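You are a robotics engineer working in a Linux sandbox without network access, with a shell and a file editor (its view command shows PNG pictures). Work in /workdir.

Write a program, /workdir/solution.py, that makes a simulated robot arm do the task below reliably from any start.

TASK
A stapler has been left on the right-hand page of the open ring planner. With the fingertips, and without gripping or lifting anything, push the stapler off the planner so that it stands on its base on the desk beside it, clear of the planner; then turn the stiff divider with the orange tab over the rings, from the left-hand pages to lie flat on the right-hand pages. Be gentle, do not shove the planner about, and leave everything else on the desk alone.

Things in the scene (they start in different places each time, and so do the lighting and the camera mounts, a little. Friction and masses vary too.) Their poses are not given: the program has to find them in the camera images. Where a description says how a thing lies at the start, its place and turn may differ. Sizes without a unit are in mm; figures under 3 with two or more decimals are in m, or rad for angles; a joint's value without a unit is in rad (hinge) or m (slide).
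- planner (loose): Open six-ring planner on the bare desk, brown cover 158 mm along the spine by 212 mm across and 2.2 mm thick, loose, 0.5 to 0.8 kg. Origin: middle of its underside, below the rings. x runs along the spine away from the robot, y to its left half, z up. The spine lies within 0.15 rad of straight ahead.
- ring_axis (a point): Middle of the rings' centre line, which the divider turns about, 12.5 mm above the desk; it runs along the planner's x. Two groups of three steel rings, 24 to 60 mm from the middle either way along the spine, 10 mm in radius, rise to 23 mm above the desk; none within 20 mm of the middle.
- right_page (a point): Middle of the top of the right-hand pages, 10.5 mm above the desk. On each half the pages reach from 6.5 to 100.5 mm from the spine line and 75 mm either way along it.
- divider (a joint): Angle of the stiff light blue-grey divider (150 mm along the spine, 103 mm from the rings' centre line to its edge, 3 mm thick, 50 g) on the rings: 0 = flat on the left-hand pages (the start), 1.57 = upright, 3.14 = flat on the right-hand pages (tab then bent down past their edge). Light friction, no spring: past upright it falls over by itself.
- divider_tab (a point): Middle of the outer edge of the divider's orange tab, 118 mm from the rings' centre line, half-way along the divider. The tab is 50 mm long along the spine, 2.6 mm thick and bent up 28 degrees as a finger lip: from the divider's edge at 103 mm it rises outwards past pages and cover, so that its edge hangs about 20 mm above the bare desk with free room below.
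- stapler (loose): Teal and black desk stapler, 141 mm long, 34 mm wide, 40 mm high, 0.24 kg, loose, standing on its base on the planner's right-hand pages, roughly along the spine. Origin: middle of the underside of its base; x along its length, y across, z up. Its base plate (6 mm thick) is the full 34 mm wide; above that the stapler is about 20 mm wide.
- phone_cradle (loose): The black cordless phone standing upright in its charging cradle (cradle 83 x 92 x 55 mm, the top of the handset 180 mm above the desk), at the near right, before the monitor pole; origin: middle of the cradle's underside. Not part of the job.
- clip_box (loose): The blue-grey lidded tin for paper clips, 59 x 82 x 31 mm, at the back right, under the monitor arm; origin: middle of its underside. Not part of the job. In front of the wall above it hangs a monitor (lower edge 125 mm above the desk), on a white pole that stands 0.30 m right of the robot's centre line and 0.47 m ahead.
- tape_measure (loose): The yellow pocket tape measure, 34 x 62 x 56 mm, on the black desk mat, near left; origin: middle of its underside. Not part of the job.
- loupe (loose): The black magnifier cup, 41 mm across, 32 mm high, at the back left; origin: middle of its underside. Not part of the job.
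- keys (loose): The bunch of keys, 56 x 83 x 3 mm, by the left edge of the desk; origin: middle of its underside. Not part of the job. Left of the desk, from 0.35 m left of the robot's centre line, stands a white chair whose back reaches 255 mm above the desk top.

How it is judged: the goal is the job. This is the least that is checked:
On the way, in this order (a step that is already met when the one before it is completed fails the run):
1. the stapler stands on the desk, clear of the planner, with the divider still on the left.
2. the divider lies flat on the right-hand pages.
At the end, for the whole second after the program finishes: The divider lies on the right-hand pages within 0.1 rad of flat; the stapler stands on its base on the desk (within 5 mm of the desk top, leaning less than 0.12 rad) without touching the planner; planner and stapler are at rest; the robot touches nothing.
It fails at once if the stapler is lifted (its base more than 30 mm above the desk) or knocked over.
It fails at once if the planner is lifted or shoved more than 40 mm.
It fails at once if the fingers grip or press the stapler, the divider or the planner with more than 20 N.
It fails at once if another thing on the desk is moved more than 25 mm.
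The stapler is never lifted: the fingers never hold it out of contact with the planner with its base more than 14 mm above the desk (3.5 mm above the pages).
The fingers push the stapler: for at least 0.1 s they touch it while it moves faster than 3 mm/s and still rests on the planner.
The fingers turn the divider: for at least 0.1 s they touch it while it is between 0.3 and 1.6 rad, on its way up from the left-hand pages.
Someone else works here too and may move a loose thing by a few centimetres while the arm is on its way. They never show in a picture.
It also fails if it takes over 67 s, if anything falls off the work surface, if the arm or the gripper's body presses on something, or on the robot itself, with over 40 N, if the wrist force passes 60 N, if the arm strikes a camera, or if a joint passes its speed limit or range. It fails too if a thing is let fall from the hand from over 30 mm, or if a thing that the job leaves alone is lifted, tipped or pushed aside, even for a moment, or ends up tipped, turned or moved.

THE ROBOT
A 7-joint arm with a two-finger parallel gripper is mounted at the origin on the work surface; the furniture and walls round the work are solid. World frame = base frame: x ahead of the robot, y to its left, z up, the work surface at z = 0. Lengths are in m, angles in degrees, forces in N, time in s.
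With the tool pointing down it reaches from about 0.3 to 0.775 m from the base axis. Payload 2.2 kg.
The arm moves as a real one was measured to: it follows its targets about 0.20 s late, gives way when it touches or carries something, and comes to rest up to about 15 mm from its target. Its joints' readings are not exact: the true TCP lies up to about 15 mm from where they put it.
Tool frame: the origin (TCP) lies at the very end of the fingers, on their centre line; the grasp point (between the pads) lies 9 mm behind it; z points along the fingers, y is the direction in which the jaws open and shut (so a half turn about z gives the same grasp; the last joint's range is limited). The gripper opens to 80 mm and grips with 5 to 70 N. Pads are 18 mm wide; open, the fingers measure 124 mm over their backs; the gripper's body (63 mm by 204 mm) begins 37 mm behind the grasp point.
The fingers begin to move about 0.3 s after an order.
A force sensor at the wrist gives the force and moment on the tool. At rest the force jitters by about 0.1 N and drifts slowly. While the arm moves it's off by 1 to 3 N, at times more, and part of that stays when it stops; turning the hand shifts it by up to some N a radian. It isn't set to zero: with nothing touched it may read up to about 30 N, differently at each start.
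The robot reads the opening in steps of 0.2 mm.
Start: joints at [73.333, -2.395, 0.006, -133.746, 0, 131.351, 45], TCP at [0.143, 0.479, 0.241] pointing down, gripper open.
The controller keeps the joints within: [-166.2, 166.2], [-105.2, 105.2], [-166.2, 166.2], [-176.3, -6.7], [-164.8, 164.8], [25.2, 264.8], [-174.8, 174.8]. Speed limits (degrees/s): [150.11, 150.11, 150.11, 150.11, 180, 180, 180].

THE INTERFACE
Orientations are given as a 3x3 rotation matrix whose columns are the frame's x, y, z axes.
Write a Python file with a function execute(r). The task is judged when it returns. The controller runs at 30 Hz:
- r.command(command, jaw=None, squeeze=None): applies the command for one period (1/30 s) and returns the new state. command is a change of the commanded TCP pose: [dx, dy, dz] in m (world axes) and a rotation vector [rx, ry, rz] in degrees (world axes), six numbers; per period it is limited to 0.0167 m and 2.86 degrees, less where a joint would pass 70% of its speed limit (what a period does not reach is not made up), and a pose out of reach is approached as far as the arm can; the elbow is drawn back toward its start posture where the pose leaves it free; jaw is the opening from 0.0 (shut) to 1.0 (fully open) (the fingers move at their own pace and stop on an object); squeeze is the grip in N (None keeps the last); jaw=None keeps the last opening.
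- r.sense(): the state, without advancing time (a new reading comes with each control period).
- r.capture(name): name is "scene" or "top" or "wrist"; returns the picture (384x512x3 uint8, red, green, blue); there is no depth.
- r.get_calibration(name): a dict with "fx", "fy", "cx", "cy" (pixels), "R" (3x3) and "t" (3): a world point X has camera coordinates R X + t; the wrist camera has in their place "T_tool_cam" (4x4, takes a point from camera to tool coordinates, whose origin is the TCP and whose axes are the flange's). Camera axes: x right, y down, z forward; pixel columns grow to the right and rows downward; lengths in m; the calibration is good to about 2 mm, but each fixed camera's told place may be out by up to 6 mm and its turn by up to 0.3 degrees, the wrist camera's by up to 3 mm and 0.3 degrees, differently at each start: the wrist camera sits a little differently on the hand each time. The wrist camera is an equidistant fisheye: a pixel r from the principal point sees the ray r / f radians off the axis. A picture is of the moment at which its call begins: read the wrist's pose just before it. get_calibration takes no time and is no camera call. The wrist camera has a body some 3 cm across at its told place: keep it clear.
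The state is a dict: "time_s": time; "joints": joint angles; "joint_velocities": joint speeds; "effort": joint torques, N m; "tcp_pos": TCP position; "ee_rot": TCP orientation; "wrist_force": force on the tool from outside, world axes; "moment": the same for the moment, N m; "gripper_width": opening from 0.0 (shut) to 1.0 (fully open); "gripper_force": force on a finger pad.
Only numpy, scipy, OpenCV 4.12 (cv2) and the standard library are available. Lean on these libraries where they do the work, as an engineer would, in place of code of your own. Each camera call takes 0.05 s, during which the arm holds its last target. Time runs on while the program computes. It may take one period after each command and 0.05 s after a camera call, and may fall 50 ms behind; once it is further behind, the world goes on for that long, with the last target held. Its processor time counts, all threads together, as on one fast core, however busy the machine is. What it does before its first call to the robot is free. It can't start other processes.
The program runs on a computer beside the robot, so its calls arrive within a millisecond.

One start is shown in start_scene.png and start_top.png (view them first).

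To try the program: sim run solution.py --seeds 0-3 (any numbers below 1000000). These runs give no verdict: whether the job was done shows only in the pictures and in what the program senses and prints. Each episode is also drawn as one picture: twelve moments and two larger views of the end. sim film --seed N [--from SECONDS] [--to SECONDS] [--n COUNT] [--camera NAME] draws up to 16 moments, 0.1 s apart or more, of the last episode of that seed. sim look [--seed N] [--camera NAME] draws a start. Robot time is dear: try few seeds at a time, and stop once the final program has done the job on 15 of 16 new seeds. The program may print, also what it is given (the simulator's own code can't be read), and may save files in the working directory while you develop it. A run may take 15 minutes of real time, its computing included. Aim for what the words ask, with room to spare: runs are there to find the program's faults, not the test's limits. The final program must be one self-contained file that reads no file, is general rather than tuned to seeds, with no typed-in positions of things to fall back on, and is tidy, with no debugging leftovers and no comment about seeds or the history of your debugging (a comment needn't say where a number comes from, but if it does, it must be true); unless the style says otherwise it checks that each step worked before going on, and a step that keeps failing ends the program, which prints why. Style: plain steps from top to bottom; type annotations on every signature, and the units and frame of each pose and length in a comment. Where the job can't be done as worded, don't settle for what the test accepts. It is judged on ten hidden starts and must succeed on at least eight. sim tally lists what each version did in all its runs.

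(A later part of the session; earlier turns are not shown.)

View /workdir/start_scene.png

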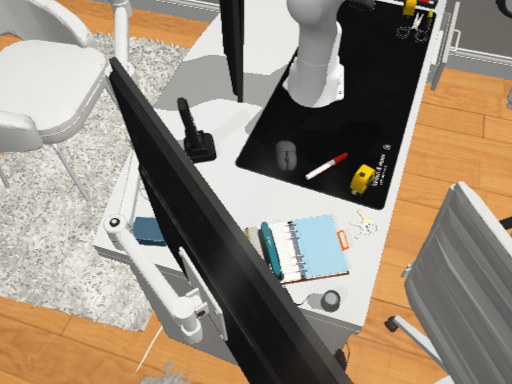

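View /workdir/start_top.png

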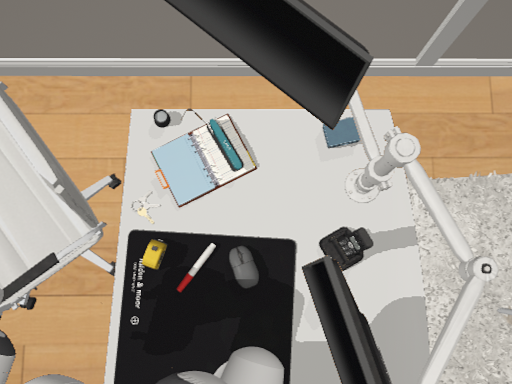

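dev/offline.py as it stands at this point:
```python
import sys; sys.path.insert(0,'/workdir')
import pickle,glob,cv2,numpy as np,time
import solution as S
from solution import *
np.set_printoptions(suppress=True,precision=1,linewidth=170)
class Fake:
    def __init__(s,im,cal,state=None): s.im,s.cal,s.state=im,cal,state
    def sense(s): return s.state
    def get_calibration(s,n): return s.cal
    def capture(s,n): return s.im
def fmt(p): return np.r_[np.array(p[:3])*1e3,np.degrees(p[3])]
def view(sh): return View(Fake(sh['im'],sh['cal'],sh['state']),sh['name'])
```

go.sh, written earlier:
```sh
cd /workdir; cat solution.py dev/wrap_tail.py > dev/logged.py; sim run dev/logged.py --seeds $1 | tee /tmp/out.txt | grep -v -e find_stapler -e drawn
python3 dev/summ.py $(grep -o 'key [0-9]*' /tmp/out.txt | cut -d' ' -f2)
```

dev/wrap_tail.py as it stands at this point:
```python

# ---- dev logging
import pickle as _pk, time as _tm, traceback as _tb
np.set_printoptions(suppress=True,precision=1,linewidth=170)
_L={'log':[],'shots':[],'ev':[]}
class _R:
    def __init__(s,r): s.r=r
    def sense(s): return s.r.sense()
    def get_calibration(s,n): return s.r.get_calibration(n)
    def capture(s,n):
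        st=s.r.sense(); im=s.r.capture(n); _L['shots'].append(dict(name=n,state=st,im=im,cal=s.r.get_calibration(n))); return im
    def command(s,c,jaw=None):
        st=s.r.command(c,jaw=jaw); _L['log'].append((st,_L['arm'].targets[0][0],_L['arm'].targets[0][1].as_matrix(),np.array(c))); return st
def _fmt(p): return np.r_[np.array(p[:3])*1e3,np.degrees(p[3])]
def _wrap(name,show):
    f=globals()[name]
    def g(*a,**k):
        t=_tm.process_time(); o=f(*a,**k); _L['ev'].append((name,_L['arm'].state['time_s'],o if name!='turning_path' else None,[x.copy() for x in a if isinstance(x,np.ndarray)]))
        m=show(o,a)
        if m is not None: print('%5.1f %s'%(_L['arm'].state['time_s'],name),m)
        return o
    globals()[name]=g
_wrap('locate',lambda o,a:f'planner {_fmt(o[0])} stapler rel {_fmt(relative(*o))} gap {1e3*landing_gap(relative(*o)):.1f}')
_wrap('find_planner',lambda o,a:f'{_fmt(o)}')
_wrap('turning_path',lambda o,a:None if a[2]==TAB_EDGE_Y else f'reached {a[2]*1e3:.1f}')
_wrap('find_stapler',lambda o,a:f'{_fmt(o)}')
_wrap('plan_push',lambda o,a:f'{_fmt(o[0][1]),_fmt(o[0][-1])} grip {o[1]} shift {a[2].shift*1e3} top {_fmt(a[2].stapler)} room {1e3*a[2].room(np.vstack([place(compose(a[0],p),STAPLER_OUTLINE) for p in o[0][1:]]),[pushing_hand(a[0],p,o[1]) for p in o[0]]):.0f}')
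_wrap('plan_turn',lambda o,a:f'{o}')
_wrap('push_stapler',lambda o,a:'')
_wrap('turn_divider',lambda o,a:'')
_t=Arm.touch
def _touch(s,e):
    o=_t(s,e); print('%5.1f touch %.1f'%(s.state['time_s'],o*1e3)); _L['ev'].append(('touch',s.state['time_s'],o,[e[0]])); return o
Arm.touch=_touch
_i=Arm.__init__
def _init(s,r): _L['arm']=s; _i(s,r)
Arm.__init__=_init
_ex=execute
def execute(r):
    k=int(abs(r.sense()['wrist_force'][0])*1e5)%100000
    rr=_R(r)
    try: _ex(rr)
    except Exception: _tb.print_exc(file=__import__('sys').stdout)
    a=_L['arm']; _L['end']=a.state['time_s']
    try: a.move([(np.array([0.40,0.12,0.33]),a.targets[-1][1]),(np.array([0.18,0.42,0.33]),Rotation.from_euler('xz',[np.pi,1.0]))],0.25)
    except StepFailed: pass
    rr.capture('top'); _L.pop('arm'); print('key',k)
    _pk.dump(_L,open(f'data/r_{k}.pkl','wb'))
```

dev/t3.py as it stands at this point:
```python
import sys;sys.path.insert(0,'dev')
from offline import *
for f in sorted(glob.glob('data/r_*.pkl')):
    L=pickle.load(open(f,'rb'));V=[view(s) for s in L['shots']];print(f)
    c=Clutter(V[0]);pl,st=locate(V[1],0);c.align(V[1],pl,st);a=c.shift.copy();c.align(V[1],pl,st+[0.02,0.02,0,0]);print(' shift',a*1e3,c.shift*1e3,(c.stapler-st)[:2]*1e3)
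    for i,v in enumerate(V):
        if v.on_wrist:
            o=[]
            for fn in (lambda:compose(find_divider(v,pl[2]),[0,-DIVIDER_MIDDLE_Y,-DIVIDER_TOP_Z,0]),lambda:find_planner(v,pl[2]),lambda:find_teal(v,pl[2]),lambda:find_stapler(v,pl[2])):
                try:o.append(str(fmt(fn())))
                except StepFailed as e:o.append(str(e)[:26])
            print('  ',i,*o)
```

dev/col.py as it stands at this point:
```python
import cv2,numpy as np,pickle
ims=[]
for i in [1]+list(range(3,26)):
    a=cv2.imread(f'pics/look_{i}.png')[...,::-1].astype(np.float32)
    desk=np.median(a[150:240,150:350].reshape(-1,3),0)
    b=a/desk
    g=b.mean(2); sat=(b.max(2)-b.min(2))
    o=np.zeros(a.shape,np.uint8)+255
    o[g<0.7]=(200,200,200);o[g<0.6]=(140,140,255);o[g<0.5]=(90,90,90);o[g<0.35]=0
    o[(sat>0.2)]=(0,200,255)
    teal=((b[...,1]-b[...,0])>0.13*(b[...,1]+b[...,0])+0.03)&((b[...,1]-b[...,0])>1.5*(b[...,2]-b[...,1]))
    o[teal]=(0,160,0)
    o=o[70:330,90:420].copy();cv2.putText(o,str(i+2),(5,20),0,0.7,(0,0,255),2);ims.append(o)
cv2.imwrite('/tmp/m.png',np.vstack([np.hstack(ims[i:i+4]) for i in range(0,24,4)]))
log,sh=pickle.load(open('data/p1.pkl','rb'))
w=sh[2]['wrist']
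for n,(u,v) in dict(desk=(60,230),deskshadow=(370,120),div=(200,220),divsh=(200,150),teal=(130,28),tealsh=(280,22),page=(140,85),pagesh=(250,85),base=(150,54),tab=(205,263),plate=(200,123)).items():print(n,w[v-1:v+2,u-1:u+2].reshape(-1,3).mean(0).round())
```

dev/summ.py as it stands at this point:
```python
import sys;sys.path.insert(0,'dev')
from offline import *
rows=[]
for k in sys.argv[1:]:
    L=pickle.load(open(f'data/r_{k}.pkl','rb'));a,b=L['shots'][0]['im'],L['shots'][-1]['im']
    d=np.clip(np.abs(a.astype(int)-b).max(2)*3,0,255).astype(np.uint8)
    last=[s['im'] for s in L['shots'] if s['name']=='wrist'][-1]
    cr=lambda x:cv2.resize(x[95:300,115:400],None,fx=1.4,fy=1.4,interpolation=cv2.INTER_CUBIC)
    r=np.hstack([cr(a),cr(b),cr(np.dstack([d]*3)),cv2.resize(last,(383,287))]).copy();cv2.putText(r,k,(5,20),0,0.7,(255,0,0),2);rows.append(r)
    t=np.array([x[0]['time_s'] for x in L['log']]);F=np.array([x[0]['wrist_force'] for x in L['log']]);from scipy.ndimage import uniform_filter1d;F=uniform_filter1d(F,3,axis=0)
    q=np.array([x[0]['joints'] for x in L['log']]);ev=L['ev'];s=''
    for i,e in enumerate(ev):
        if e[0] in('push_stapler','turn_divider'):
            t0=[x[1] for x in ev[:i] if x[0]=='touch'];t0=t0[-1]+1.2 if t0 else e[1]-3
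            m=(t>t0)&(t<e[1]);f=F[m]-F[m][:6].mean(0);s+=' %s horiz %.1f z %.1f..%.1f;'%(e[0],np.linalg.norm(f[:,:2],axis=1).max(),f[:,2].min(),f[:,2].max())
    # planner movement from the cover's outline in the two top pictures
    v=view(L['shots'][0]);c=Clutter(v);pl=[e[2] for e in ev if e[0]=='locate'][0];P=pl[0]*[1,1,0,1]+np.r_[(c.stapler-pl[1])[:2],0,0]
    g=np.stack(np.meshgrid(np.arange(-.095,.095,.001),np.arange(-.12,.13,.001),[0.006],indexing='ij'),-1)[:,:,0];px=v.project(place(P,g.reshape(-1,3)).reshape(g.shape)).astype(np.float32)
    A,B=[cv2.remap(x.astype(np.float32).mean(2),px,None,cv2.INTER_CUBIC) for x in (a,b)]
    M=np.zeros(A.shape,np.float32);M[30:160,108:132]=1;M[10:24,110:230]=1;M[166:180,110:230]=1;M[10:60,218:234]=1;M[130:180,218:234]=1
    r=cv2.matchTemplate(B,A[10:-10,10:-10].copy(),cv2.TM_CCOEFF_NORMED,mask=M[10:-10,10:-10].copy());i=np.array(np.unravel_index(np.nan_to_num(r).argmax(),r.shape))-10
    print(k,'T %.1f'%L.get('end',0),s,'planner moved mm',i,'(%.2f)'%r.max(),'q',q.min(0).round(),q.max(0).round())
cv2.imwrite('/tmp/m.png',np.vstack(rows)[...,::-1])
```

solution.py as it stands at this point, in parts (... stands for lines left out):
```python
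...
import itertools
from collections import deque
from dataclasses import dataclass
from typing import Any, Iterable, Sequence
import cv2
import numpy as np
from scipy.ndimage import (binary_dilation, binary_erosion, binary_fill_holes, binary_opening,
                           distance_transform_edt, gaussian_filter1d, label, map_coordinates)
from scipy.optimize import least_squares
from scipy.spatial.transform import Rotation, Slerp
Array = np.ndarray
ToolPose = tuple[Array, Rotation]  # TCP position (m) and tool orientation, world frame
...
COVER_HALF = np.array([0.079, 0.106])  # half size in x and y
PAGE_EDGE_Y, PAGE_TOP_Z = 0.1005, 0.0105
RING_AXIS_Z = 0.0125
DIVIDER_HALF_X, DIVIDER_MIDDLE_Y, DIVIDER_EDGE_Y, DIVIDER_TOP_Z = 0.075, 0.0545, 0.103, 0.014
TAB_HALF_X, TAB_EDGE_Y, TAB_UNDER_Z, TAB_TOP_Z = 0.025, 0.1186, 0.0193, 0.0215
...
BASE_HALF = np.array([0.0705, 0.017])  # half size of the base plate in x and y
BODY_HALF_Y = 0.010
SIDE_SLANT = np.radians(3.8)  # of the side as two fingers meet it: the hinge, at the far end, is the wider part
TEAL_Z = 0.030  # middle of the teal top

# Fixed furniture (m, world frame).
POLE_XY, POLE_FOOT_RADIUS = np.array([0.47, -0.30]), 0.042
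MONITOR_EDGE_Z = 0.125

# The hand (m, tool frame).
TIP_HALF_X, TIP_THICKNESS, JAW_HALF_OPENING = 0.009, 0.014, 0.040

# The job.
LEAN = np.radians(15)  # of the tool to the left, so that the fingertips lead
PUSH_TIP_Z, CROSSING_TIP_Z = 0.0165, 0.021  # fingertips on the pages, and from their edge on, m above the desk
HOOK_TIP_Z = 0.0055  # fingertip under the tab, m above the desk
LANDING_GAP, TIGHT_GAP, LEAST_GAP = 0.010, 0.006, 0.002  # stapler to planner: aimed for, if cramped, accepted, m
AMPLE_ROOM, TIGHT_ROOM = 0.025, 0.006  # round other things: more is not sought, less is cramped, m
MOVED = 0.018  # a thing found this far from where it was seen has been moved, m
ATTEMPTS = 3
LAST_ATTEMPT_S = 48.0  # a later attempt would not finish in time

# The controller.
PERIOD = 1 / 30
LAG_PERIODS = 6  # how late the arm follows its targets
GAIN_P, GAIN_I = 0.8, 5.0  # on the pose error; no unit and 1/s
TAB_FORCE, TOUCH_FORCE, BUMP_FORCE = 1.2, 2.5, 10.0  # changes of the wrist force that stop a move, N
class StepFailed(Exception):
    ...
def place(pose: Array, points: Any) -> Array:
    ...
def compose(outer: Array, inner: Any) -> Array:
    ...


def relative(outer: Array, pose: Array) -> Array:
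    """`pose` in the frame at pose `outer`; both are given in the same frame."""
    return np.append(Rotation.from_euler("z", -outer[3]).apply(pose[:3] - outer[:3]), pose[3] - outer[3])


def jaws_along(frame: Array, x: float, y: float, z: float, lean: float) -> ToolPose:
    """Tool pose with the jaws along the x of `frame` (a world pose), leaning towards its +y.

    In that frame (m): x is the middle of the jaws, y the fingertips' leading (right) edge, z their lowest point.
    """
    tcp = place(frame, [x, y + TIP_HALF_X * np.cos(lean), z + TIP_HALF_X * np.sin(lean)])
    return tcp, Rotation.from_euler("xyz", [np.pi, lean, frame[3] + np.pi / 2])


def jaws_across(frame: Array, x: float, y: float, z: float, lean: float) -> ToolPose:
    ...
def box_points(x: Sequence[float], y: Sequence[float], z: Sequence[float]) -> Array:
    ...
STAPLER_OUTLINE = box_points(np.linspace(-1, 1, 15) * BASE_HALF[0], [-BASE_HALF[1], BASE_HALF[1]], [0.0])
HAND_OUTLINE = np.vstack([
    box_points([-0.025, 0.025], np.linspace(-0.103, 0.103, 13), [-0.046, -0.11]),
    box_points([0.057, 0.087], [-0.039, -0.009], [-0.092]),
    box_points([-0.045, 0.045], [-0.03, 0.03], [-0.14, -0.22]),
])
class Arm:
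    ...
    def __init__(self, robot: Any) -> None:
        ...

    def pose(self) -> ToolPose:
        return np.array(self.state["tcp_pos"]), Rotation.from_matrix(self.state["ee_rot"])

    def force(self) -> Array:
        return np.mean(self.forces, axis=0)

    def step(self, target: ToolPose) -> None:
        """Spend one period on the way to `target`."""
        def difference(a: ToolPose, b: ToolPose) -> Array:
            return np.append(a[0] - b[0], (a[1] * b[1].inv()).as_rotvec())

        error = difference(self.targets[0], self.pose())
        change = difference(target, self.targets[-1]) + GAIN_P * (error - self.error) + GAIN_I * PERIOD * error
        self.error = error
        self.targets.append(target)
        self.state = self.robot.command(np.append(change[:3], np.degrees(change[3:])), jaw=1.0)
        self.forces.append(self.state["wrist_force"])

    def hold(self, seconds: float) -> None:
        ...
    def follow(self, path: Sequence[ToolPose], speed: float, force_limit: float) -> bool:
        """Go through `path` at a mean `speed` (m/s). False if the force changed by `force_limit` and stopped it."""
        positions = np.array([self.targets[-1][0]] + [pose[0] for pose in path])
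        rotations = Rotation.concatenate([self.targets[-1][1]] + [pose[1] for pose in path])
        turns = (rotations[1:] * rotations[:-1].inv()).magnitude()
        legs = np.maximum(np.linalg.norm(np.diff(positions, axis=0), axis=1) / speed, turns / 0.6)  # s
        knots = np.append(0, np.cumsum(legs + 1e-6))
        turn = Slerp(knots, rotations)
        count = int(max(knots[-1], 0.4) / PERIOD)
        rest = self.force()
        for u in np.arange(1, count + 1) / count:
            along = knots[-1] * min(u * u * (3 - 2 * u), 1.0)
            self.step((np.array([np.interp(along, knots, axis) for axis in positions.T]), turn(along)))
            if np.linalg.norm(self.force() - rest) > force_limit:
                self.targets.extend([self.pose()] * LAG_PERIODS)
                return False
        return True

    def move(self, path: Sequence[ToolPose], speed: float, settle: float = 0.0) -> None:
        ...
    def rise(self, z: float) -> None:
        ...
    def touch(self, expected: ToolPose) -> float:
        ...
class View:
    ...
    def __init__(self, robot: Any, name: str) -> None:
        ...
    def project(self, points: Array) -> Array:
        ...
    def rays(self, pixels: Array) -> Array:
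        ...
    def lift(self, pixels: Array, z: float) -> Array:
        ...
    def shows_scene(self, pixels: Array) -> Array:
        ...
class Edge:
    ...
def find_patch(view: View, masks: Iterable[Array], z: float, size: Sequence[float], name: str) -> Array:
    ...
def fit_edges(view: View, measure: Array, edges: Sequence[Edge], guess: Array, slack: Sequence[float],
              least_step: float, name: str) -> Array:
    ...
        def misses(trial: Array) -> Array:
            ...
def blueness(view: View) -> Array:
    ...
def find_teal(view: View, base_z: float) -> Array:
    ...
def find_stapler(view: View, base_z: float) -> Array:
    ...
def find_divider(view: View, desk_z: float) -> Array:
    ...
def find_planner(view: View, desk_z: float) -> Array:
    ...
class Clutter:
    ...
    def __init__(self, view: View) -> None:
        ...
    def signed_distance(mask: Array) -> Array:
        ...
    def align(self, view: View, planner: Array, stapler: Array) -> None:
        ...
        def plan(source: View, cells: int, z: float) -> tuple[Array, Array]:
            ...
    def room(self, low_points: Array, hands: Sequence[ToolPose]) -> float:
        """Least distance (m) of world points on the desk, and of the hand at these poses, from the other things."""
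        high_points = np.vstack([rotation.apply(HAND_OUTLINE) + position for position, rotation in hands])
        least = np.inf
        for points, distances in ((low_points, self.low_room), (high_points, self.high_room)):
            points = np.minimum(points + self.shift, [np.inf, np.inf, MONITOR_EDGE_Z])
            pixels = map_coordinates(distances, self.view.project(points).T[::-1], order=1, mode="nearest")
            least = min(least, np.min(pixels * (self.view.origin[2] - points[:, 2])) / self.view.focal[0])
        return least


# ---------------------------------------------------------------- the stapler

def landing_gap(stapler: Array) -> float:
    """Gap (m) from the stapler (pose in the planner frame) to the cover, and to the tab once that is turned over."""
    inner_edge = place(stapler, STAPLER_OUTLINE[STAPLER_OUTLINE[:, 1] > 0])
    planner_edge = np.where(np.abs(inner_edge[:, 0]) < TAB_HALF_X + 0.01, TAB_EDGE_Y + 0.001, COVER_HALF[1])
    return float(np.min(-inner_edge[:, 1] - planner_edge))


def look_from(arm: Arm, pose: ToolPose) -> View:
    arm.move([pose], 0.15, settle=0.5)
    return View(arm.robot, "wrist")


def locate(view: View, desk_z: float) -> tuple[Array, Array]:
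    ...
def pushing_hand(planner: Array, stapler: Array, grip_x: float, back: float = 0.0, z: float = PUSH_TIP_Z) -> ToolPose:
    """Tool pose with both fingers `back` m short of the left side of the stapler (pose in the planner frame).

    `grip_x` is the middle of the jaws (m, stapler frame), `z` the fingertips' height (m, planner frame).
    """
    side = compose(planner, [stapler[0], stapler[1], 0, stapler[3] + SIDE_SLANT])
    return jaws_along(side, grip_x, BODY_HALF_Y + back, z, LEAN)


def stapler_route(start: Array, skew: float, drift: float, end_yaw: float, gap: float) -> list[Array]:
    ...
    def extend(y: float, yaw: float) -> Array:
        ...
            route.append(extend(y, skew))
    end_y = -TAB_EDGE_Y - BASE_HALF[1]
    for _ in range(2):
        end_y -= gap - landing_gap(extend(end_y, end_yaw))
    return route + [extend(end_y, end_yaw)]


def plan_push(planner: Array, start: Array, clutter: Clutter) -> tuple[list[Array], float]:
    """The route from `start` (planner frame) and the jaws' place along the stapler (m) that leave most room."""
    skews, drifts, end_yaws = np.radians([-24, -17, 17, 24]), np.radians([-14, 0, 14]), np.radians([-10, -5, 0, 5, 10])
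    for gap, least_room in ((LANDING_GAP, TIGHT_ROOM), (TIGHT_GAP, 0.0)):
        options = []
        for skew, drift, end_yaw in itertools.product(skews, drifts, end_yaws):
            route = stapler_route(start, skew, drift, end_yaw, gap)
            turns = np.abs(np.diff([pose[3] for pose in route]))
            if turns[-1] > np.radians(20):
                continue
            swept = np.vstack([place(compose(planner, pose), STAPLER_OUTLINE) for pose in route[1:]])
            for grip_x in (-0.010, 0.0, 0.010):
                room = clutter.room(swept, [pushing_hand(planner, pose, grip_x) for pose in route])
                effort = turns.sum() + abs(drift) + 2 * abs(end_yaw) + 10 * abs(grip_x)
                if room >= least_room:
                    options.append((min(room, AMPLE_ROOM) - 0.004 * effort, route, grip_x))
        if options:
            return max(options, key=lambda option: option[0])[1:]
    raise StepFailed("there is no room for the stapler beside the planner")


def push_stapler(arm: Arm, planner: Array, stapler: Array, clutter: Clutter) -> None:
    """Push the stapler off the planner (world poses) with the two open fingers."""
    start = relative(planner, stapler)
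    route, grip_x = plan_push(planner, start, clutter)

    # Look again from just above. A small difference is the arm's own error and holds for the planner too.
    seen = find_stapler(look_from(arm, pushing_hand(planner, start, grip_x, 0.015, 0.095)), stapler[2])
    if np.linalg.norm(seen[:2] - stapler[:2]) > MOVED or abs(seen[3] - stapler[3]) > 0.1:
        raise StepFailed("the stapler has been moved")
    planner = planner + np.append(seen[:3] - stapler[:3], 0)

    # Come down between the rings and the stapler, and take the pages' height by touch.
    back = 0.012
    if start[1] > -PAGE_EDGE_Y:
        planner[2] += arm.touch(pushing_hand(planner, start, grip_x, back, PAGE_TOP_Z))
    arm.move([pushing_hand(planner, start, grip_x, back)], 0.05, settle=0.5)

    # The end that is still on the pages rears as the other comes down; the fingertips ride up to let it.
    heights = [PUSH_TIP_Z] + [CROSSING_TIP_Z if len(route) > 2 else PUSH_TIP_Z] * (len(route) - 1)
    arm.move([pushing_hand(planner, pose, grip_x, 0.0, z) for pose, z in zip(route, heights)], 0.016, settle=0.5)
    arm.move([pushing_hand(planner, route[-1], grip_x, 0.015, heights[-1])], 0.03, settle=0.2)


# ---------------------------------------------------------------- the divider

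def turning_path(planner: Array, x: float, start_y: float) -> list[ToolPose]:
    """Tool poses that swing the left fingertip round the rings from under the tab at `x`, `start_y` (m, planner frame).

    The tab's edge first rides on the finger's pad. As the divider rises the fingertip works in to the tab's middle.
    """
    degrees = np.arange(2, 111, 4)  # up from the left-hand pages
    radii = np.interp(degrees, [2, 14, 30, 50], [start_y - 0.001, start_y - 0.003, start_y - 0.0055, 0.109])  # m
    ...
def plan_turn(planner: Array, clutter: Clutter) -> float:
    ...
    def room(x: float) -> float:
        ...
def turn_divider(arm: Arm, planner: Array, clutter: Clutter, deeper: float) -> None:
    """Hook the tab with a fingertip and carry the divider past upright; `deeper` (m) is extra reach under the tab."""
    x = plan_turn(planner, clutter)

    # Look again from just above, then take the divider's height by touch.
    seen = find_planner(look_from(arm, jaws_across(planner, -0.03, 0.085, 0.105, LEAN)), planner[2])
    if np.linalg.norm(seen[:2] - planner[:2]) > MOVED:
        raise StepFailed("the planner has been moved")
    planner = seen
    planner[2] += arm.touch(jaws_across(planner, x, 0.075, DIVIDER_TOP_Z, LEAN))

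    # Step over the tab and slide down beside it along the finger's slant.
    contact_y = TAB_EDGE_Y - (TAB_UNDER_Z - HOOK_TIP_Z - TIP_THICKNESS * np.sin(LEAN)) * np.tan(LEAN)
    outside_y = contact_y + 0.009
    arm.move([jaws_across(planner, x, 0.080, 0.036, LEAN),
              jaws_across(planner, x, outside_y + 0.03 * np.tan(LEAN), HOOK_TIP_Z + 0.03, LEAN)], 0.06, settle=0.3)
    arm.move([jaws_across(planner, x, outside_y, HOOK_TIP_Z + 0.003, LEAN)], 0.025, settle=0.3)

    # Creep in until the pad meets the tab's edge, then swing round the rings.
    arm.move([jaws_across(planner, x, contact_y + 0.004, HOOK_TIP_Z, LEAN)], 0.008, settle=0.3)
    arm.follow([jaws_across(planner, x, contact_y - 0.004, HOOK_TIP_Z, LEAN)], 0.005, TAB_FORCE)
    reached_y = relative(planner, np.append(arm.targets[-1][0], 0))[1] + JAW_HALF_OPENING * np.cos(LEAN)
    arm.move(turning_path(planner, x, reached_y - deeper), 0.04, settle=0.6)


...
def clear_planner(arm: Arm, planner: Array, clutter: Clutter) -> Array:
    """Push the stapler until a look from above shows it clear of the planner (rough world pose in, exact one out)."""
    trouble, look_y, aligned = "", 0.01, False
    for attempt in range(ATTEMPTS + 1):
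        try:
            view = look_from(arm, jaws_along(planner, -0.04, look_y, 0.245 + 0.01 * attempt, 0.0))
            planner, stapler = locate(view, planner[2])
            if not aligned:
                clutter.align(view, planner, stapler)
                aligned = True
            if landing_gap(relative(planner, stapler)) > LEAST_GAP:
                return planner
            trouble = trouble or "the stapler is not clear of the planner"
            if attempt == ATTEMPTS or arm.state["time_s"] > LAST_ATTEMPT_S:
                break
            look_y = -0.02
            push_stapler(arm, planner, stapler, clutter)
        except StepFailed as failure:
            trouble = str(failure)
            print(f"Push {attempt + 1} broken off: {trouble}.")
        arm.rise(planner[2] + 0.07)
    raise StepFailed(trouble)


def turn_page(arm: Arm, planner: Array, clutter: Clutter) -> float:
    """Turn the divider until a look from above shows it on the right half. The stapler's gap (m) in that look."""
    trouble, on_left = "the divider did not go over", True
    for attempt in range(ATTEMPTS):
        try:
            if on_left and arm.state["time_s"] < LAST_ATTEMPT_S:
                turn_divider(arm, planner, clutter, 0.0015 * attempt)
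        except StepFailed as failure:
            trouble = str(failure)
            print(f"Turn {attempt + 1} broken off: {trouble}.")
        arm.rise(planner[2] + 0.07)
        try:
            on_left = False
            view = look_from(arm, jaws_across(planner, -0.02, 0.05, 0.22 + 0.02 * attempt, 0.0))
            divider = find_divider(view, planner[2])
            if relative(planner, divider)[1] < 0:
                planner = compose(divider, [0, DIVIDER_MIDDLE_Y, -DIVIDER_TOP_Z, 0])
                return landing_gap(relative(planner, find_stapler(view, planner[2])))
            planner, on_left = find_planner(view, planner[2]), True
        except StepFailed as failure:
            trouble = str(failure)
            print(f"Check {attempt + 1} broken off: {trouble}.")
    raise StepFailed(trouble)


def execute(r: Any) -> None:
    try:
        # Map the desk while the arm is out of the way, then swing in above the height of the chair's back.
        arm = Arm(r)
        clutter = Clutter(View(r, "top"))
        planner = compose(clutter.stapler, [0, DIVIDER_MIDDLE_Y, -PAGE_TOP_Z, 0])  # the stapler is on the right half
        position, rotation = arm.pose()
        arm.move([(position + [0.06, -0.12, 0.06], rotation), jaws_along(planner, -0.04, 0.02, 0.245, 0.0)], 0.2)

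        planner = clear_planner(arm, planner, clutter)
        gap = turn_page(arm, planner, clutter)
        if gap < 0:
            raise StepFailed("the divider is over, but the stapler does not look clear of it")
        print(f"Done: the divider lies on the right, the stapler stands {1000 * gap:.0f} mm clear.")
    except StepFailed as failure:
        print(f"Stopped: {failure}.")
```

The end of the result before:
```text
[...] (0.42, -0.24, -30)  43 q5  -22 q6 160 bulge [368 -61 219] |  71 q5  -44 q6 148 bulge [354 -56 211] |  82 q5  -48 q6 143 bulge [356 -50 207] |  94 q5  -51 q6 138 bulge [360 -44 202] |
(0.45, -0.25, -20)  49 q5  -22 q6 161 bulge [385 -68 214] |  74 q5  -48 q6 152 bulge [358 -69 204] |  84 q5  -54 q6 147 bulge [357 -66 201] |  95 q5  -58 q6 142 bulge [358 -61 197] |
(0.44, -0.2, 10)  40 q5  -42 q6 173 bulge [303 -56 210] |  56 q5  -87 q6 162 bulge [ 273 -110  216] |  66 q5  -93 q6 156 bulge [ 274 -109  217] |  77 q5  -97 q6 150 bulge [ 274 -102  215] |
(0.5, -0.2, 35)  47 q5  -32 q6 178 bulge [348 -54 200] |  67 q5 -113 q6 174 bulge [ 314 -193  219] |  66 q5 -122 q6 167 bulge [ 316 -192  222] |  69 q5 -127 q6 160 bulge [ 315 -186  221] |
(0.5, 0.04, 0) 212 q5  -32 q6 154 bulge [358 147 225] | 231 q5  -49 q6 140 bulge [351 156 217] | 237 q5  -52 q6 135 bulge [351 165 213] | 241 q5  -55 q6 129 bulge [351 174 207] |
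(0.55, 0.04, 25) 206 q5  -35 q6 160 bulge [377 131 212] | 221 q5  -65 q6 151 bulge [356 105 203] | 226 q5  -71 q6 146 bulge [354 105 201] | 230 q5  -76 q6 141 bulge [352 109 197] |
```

```bash
cd /workdir; python3 - <<'E'
s=open('solution.py').read()
def rep(a,b):
    global s
    assert s.count(a)==1,(a,s.count(a))
    s=s.replace(a,b)
def between(a,b,new):
    global s
    i=s.index(a);j=s.index(b,i) if b else len(s);s=s[:i]+new+s[j:]
rep("MONITOR_EDGE_Z = 0.125\n","""MONITOR_EDGE_Z = 0.125
SIDE_MONITOR_CORNER = np.array([0.272, -0.130, 0.46])  # top of the front edge of the monitor right of the robot
""")
rep("# The hand (m, tool frame).\n","""# The arm: modified Denavit-Hartenberg a (m), d (m) and alpha (rad) of each joint.
LINKS = [(0, 0.333, 0), (0, 0, -np.pi / 2), (0, 0.316, np.pi / 2), (0.0825, 0, np.pi / 2),
         (-0.0825, 0.384, -np.pi / 2), (0, 0, np.pi / 2), (0.088, 0, np.pi / 2)]
TOOL_LENGTH, FOREARM_RADIUS = 0.2194, 0.055  # m

# The hand (m, tool frame).
""")
between("LEAN = np.radians(15)","HOOK_TIP_Z",'''PUSH_LEAN, HOOK_LEAN = np.radians(25), np.radians(15)  # of the tool to the left, so that the fingertips lead
PUSH_TIP_Z, CROSSING_TIP_Z = 0.015, 0.0185  # fingertips when pushing, and at the pages' edge, m above the desk
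''')
rep("BODY_HALF_Y + back, z, LEAN)","BODY_HALF_Y + back, z, PUSH_LEAN)")
import re
s=re.sub(r"(?<![A-Z_])LEAN\b","HOOK_LEAN",s)
rep('''    def step(self, target''','''    def forearm(self, pose: ToolPose) -> Array:
        """World points (m) along the forearm and wrist, were the arm to go from where it is to `pose`."""
        joints = np.radians(self.state["joints"])
        for share in (0.2, 0.3, 0.4, 0.6, 1.0, 1.0):
            frames, frame = [], np.eye(4)
            for (a, d, alpha), angle in zip(LINKS, joints):
                c, s, ca, sa = np.cos(angle), np.sin(angle), np.cos(alpha), np.sin(alpha)
                frame = frame @ [[c, -s, 0, a], [s * ca, c * ca, -sa, -d * sa], [s * sa, c * sa, ca, d * ca], [0, 0, 0, 1]]
                frames.append(frame)
            axes, origins = np.array(frames)[:, :3, 2], np.array(frames)[:, :3, 3]
            tcp = origins[6] + TOOL_LENGTH * axes[6]
            tool = Rotation.from_matrix(frame[:3, :3]) * Rotation.from_rotvec([0, 0, -np.pi / 4])
            jacobian = np.hstack([np.cross(axes, tcp - origins), axes]).T
            joints = joints + share * np.linalg.pinv(jacobian) @ difference(pose, (tcp, tool))
        # Near the wrist the forearm bows out to one side. Along the sixth joint's axis, then back from the wrist:
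        offsets = np.array([[0.01, 0], [-0.075, 0], [-0.075, 0.06], [-0.06, 0.12], [0, 0.2], [0, 0.24], [0, 0.28]])
        return origins[4] + offsets @ [axes[5], -axes[4]]

    def step(self, target''')
rep('''        def difference(a: ToolPose, b: ToolPose) -> Array:
            return np.append(a[0] - b[0], (a[1] * b[1].inv()).as_rotvec())

''','')
rep('''def jaws_along(''','''def difference(a: ToolPose, b: ToolPose) -> Array:
    """The shift (m) and rotation vector (rad) from `b` to `a`, world axes."""
    return np.append(a[0] - b[0], (a[1] * b[1].inv()).as_rotvec())


def jaws_along(''')
rep('''        return least


''','''        return least

    def forearm_room(self, points: Array) -> float:
        """Least distance (m) of the forearm, through these world points, from the side monitor's front edge."""
        apart = points + self.shift - SIDE_MONITOR_CORNER
        apart[:, 2] = np.maximum(apart[:, 2], 0)
        return float(np.linalg.norm(apart, axis=1).min()) - FOREARM_RADIUS


''')
rep("def plan_push(planner: Array,","def plan_push(arm: Arm, planner: Array,")
rep("plan_push(planner, start, clutter)","plan_push(arm, planner, start, clutter)")
rep('''            for grip_x in (-0.010, 0.0, 0.010):
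                room = clutter.room(swept, [pushing_hand(planner, pose, grip_x) for pose in route])
''','''            arm_room = min(clutter.forearm_room(arm.forearm(pushing_hand(planner, pose, 0.0))) for pose in route[-2:])
            for grip_x in (-0.010, 0.0, 0.010):
                room = min(arm_room, clutter.room(swept, [pushing_hand(planner, pose, grip_x) for pose in route]))
''')
between("    # Look again from just above. A small","\n\n# ---------------------------------------------------------------- the divider",'''    # Look again from close by, on the line down which the fingers will come.
    back, up = 0.009, 0.075
    view = look_from(arm, pushing_hand(planner, start, grip_x, back + up * np.tan(PUSH_LEAN), PAGE_TOP_Z + up))

    def as_seen(higher: float) -> Array:
        """The planner's world pose, moved by the arm's own error as the stapler shows it."""
        seen = find_stapler(view, stapler[2] + higher)
        if np.linalg.norm(seen[:2] - stapler[:2]) > MOVED or abs(seen[3] - stapler[3]) > 0.1:
            raise StepFailed("the stapler has been moved")
        return planner + np.append(seen[:3] - stapler[:3], 0)

    # Come down between the rings and the stapler, and take the pages' height by touch.
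    planner = as_seen(arm.touch(pushing_hand(as_seen(0.0), start, grip_x, back, PAGE_TOP_Z))
                      if start[1] > -PAGE_EDGE_Y - 0.01 else 0.0)
    arm.move([pushing_hand(planner, start, grip_x, back)], 0.05, settle=0.5)

    # The end that is still on the pages rears as the other comes down. The fingertips ride up to let it,
    # and sink again afterwards to seat the stapler on its base.
    heights = [PUSH_TIP_Z] + [CROSSING_TIP_Z] * (len(route) - 2) + [PUSH_TIP_Z]
    arm.move([pushing_hand(planner, pose, grip_x, 0.0, z) for pose, z in zip(route, heights)], 0.016, settle=0.5)
    arm.move([pushing_hand(planner, route[-1], grip_x, 0.015, PUSH_TIP_Z + 0.003)], 0.03, settle=0.2)
''')
rep('''def look_from(''','''def overview(planner: Array, y: float, z: float) -> ToolPose:
    """Tool pose at `y`, `z` (m, planner frame) above the planner (world pose), keeping between the two monitors."""
    return jaws_along(planner, np.clip(OVERVIEW_X - planner[0], -0.05, 0.02), y, z, 0.0)


def look_from(''')
rep("jaws_along(planner, -0.04, look_y, 0.245 + 0.01 * attempt, 0.0)","overview(planner, look_y, 0.245 + 0.01 * attempt)")
rep("jaws_along(planner, -0.04, 0.02, 0.245, 0.0)","overview(planner, 0.02, 0.245)")
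rep("ATTEMPTS = 3\n","OVERVIEW_X = 0.48  # where the raised hand has most room, m, world frame\nATTEMPTS = 3\n")
open('solution.py','w').write(s)
s=open('dev/wrap_tail.py').read()
between("_wrap('plan_push'","_wrap('plan_turn'","""_wrap('plan_push',lambda o,a:f'{_fmt(o[0][1]),_fmt(o[0][-1])} grip {o[1]} shift {a[3].shift*1e3} top-vs-wrist {(a[3].stapler-compose(a[1],a[2]))[:2]*1e3} room {1e3*a[3].room(np.vstack([place(compose(a[1],p),STAPLER_OUTLINE) for p in o[0][1:]]),[pushing_hand(a[1],p,o[1]) for p in o[0]]):.0f} arm {[round(1e3*a[3].forearm_room(a[0].forearm(pushing_hand(a[1],p,o[1])))) for p in o[0][-2:]]}')
""")
open('dev/wrap_tail.py','w').write(s)
E
cat > dev/t4.py <<'E'
import sys;sys.path.insert(0,'dev')
from offline import *
for f in sorted(glob.glob('data/r_*.pkl')):
    L=pickle.load(open(f,'rb'));V=[view(s) for s in L['shots'][:2]]
    arm=Arm(Fake(None,None,L['shots'][1]['state']))
    c=Clutter(V[0]);pl,st=locate(V[1],0);c.align(V[1],pl,st)
    # actual logged clearance
    act=[]
    for x in L['log'][::6]:
        a=Arm(Fake(None,None,x[0]));act.append((c.forearm_room(a.forearm(a.pose())),x[0]['time_s']))
    print(f,fmt(pl),'logged min',np.array(min(act))*[1e3,1])
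    if '49919' in f:
        S.PUSH_LEAN=np.radians(15);a=Arm(Fake(None,None,L['shots'][3]['state']));print('  crash pose',c.forearm_room(a.forearm(pushing_hand(pl,np.array([.023,-.137,0,np.radians(9)]),.01,.015,.08)))*1e3)
    for lean in (20,25,30):
      S.PUSH_LEAN=np.radians(lean)
      try:
        t=time.process_time();r,g=plan_push(arm,pl,relative(pl,st),c);t=time.process_time()-t
        print('  ',lean,fmt(r[1]),fmt(r[-1]),g,'room %.0f'%(1e3*c.room(np.vstack([place(compose(pl,p),STAPLER_OUTLINE) for p in r[1:]]),[pushing_hand(pl,p,g) for p in r])),'arm',[round(1e3*c.forearm_room(arm.forearm(pushing_hand(pl,p,g)))) for p in r[-2:]],'%.2f s'%t)
      except StepFailed as e:print('  ',e)
    if '54537' in f:
        o=L['shots'][0]['im'].copy();o[c.low_room<0]=o[c.low_room<0]//2+np.array([0,0,127],np.uint8);o=cv2.resize(o,None,fx=6,fy=6,interpolation=cv2.INTER_CUBIC)
        res=[]
        for x in np.arange(-.12,.06,.005):
          for yaw in np.radians(np.arange(-60,30,5)):
            p=np.array([x,-.14,0,yaw])
            for _ in range(3):p[1]-=.005-landing_gap(p)
            pts=place(compose(pl,p),STAPLER_OUTLINE)+c.shift
            res.append((map_coordinates(c.low_room,c.view.project(pts).T[::-1],order=1).min()*2.3,fmt(p),pts))
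        res.sort(key=lambda r:-r[0]);print([(round(r[0],1),r[1]) for r in res[:6]])
        for p in c.view.project(res[0][2]):cv2.circle(o,tuple(((p+.5)*6).astype(int)),3,(255,0,0))
        cv2.imwrite('/tmp/m.png',o[600:1900,1200:2500,::-1])
E
python3 dev/t4.py
```

View /tmp/m.png

```text
data/r_13522.pkl [507.6  66.8   8.9 -18.7] logged min [105.   15.4]
   20 [  2.9 -94.5   0.   17. ] [  14.5 -146.6    0.     0. ] 0.0 room 43 arm [127, 126] 0.07 s
   25 [  2.9 -94.5   0.   17. ] [  14.5 -146.6    0.     0. ] 0.0 room 43 arm [139, 139] 0.07 s
   30 [  2.9 -94.5   0.   17. ] [  14.5 -146.6    0.     0. ] 0.0 room 43 arm [153, 150] 0.07 s
data/r_39395.pkl [530.3  24.9   5.4 -16.1] logged min [70.9 24.4]
   20 [ -6.2 -94.5   0.  -17. ] [  -4.7 -146.6    0.     0. ] 0.0 room 34 arm [134, 107] 0.07 s
   25 [ -6.2 -94.5   0.  -17. ] [  -4.7 -146.6    0.     0. ] 0.0 room 34 arm [145, 118] 0.07 s
   30 [ -6.2 -94.5   0.  -17. ] [  -4.7 -146.6    0.     0. ] 0.0 room 34 arm [157, 129] 0.07 s
data/r_49919.pkl [476.4 -86.4   6.1  -7.4] logged min [19.7 13.6]
  crash pose 11.430762191155388
   20 [  5.3 -94.5   0.   24. ] [  25.  -148.1    0.    10. ] 0.01 room 10 arm [32, 47] 0.07 s
   25 [  5.3 -94.5   0.   24. ] [  25.  -148.1    0.    10. ] 0.01 room 12 arm [36, 53] 0.07 s
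   30 [ 11.5 -94.5   0.   17. ] [  39.7 -145.     0.    10. ] 0.0 room 12 arm [32, 53] 0.07 s
data/r_54537.pkl [ 507.5 -114.3    6.7  -19.9] logged min [47.  5.]
   20 [  7.1 -94.5   0.   24. ] [  25.6 -144.1    0.    10. ] 0.01 room 1 arm [48, 50] 0.14 s
   there is no room for the stapler beside the planner
   30 [  5.3 -94.5   0.   17. ] [  16.2 -142.6    0.     0. ] 0.0 room 3 arm [52, 66] 0.14 s
[(np.float64(5.1), array([  50. , -139.8,    0. ,    5. ])), (np.float64(5.1), array([  40. , -140.7,    0. ,    5. ])), (np.float64(5.1), array([  30. , -141.5,    0. ,    5. ])), (np.float64(5.1), array([  20. , -142.4,    0. ,    5. ])), (np.float64(5.0), array([  20. , -143.1,    0. ,   10. ])), (np.float64(5.0), array([  30. , -141.3,    0. ,   10. ]))]
data/r_68727.pkl [539.7 -49.5   7.5 -17.3] logged min [38.8 15.6]
   20 [  0.9 -94.5   0.   17. ] [   0.6 -149.2    0.     5. ] -0.01 room 28 arm [80, 75] 0.07 s
   25 [ -0.8 -94.5   0.  -17. ] [ -12.3 -146.6    0.     0. ] -0.01 room 25 arm [117, 85] 0.07 s
   30 [ -0.8 -94.5   0.  -17. ] [ -12.3 -146.6    0.     0. ] -0.01 room 27 arm [129, 96] 0.07 s
data/r_9775.pkl [522.1 -92.6   9.8 -35.1] logged min [ 7.2 26.2]
   20 [ -8.4 -94.5   0.  -24. ] [ -26.3 -146.5    0.    -5. ] -0.01 room 17 arm [67, 39] 0.07 s
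   25 [ -8.4 -94.5   0.  -24. ] [ -26.3 -146.5    0.    -5. ] -0.01 room 17 arm [79, 49] 0.07 s
   30 [ -8.4 -94.5   0.  -24. ] [ -26.3 -146.5    0.    -5. ] -0.01 room 17 arm [90, 61] 0.07 s
```

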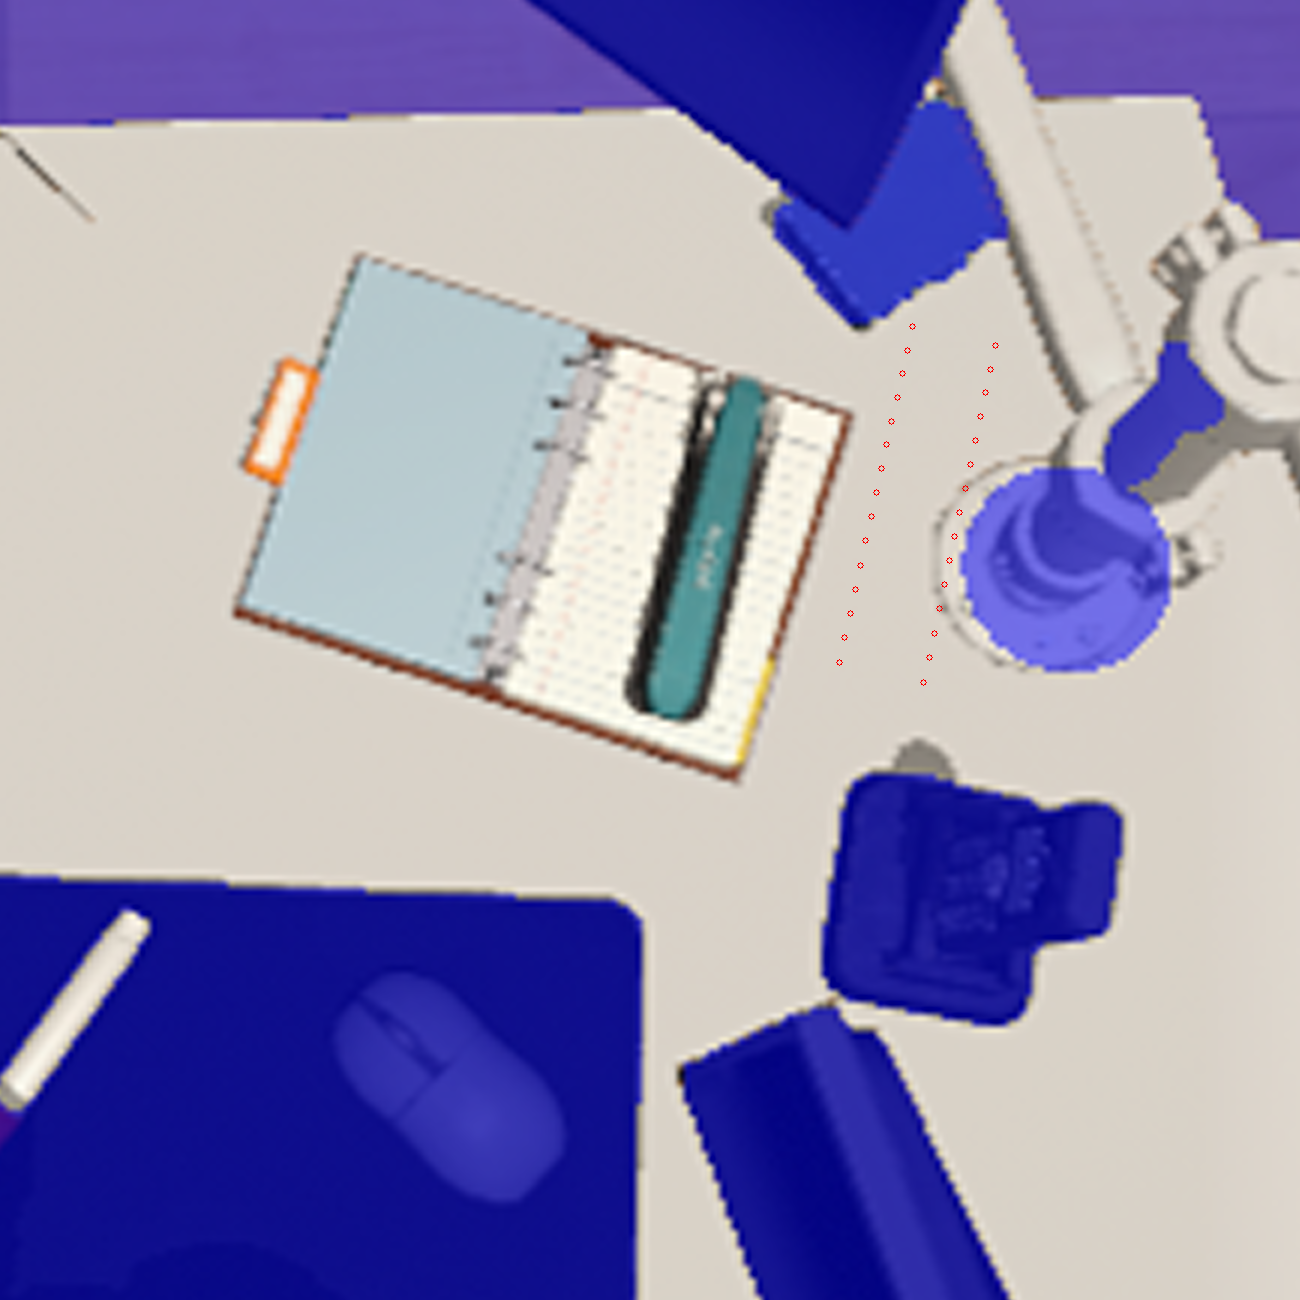

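```bash
cd /workdir; python3 - <<'E'
s=open('solution.py').read()
def rep(a,b):
    global s
    assert s.count(a)==1,(a,s.count(a))
    s=s.replace(a,b)
def between(a,b,new):
    global s
    i=s.index(a);j=s.index(b,i) if b else len(s);s=s[:i]+new+s[j:]
rep("0.2194, 0.055","0.2194, 0.068")
rep("    back, up = 0.009, 0.075\n","    back, up = max(0.009, -start[1] - PAGE_EDGE_Y), 0.075  # m; `back` keeps the fingertips over the pages\n")
between("    # Come down between the rings","    # The end that is still",'''    # Come down between the rings and the stapler, and take the pages' height by touch.
    planner = as_seen(arm.touch(pushing_hand(as_seen(0.0), start, grip_x, back, PAGE_TOP_Z)))
    arm.move([pushing_hand(planner, start, grip_x, back)], 0.05, settle=0.5)

''')
rep("LAST_ATTEMPT_S = 48.0  # a later attempt would not finish in time","LAST_PUSH_S, LAST_TURN_S = 33.0, 46.5  # an attempt begun later would not leave time to finish, s")
rep('arm.state["time_s"] > LAST_ATTEMPT_S','arm.state["time_s"] > LAST_PUSH_S')
rep('arm.state["time_s"] < LAST_ATTEMPT_S','arm.state["time_s"] < LAST_TURN_S')
rep("turns / 0.6)","turns / 0.7)")
open('solution.py','w').write(s)
s=open('dev/summ.py').read()
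rep("    print(k,'T %.1f'","""    c.align(view(L['shots'][1]),*pl);fa=min((c.forearm_room(a_.forearm(a_.pose())),a_.state['time_s']) for a_ in (Arm(Fake(None,None,x[0])) for x in L['log'][::8]))
    print(k,'forearm %.0f @%.0fs'%(fa[0]*1e3,fa[1]),'T %.1f'""")
rep(",'q',q.min(0).round(),q.max(0).round())",",'q4 %.0f q5 %.0f q6 %.0f'%(q[:,3].min(),q[:,4].min(),q[:,5].max()))")
open('dev/summ.py','w').write(s)
E
bash dev/go.sh 21,11,10,27
```

View /tmp/m.png

```text
seed 21: ran (41.63 s, 0.32 s of it while the program computed)
  peaks (forces smoothed over 0.04 s; joint_speed as a share of its limit): {'wrist_N': 8.06, 'joint_speed': 0.53}
  printed:
      4.3 find_planner [475.9 -87.8   2.9  -7.3]
      4.3 locate planner [475.9 -87.8   2.9  -7.3] stapler rel [ -0.7 -63.3  10.5  -7.6] gap -77.1
      4.3 plan_push (array([  3.8, -94.5,   0. ,  24. ]), array([  23.5, -148.1,    0. ,   10. ])) grip 0.01 shift [-6. 22.  0.] top-vs-wrist [-6.3 21.5] room 12 arm [23, 44]
      8.9 touch 1.7
     17.1 push_stapler 
     19.6 find_planner [474.4 -89.8   1.9  -7.4]
     19.6 locate planner [474.4 -89.8   1.9  -7.4] stapler rel [  24.8 -149.2    0.     8.6] gap 11.3
     19.6 plan_turn 0.0
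     22.4 find_planner [476.1 -80.9   4.3  -6.6]
     25.6 touch -0.9
     30.3 turning_path reached 118.4
     36.3 turn_divider 
    Done: the divider lies on the right, the stapler stands 10 mm clear.
    key 49919
seed 11: ran (41.44 s, 0.29 s of it while the program computed)
  peaks (forces smoothed over 0.04 s; joint_speed as a share of its limit): {'wrist_N': 7.69, 'joint_speed': 0.53}
  printed:
      4.3 find_planner [483.4 -89.4   2.2  -7.8]
      4.3 locate planner [483.4 -89.4   2.2  -7.8] stapler rel [ -5.7 -63.8  10.5  -7.2] gap -76.5
      4.3 plan_push (array([  4.8, -94.5,   0. ,  17. ]), array([  33.7, -146.3,    0. ,   10. ])) grip 0.0 shift [-18.  22.   0.] top-vs-wrist [-18.2  20.5] room 15 arm [24, 40]
      8.7 touch 4.1
     17.1 push_stapler 
     19.5 find_planner [482.4 -91.3   1.2  -7.9]
     19.5 locate planner [482.4 -91.3   1.2  -7.9] stapler rel [  30.7 -160.1    0.    10. ] gap 23.8
     19.5 plan_turn 0.0
     22.4 find_planner [480.2 -80.    3.1  -7.1]
     25.5 touch 0.5
     30.0 turning_path reached 119.9
     36.1 turn_divider 
    Done: the divider lies on the right, the stapler stands 23 mm clear.
    key 55397
seed 10: ran (41.28 s, 0.33 s of it while the program computed)
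  peaks (forces smoothed over 0.04 s; joint_speed as a share of its limit): {'wrist_N': 6.8, 'joint_speed': 0.47}
  printed:
      4.2 find_planner [549.  -44.8   4.8  -3.2]
      4.2 locate planner [549.  -44.8   4.8  -3.2] stapler rel [ -0.5 -70.2  10.5   5. ] gap -69.0
      4.2 plan_push (array([ -9.4, -94.5,   0. , -17. ]), array([ -35.4, -146.6,    0. ,    0. ])) grip -0.01 shift [-10.  20.   0.] top-vs-wrist [-10.2  19.5] room 22 arm [109, 67]
      8.8 touch 1.1
     16.7 push_stapler 
     19.1 find_planner [548.1 -47.4   2.8  -3.3]
     19.1 locate planner [548.1 -47.4   2.8  -3.3] stapler rel [ -30.2 -148.8    0.     2.1] gap 10.0
     19.1 plan_turn 0.0
     22.0 find_planner [550.1 -34.8   2.7  -2.6]
     25.1 touch 1.8
     30.1 turning_path reached 117.1
     36.1 turn_divider 
    Done: the divider lies on the right, the stapler stands 8 mm clear.
    key 96104
seed 27: ran (40.27 s, 0.32 s of it while the program computed)
  peaks (forces smoothed over 0.04 s; joint_speed as a share of its limit): {'wrist_N': 7.58, 'joint_speed': 0.49}
  printed:
      3.8 find_planner [539.5  76.    4.9  12.5]
      3.8 locate planner [539.5  76.    4.9  12.5] stapler rel [  4.5 -64.2  10.5  -6.2] gap -76.7
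      3.8 plan_push (array([ -1.8, -94.5,   0. , -17. ]), array([ -13.3, -146.6,    0. ,    0. ])) grip 0.0 shift [-14.  12.   0.] top-vs-wrist [-14.8  11.2] room 50 arm [175, 143]
      8.4 touch 0.5
     16.4 push_stapler 
     18.9 find_planner [538.9  73.3   4.   12.4]
     18.9 locate planner [538.9  73.3   4.   12.4] stapler rel [ -14.5 -149.     0.     0.8] gap 11.8
     18.9 plan_turn 0.0
     21.7 find_planner [536.5  79.8   3.7  13.2]
     24.9 touch 0.5
     29.3 turning_path reached 120.9
     35.4 turn_divider 
    Done: the divider lies on the right, the stapler stands 11 mm clear.
    key 42776
4 run
49919 forearm 10 @14s T 37.7  push_stapler horiz 2.5 z -1.2..3.8; turn_divider horiz 1.8 z -0.8..0.9; planner moved mm [ 0 -1] (0.88) q4 -153 q5 -63 q6 175
55397 forearm 20 @13s T 37.5  push_stapler horiz 5.0 z -1.5..4.9; turn_divider horiz 2.8 z -0.5..1.0; planner moved mm [0 0] (0.82) q4 -154 q5 -56 q6 170
96104 forearm 58 @16s T 37.5  push_stapler horiz 2.7 z -0.8..2.3; turn_divider horiz 2.7 z -0.5..1.0; planner moved mm [ 1 -2] (0.72) q4 -153 q5 -42 q6 162
42776 forearm 128 @18s T 36.7  push_stapler horiz 2.6 z -1.5..3.1; turn_divider horiz 3.0 z -0.2..1.5; planner moved mm [ 0 -1] (0.85) q4 -148 q5 -45 q6 161
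```

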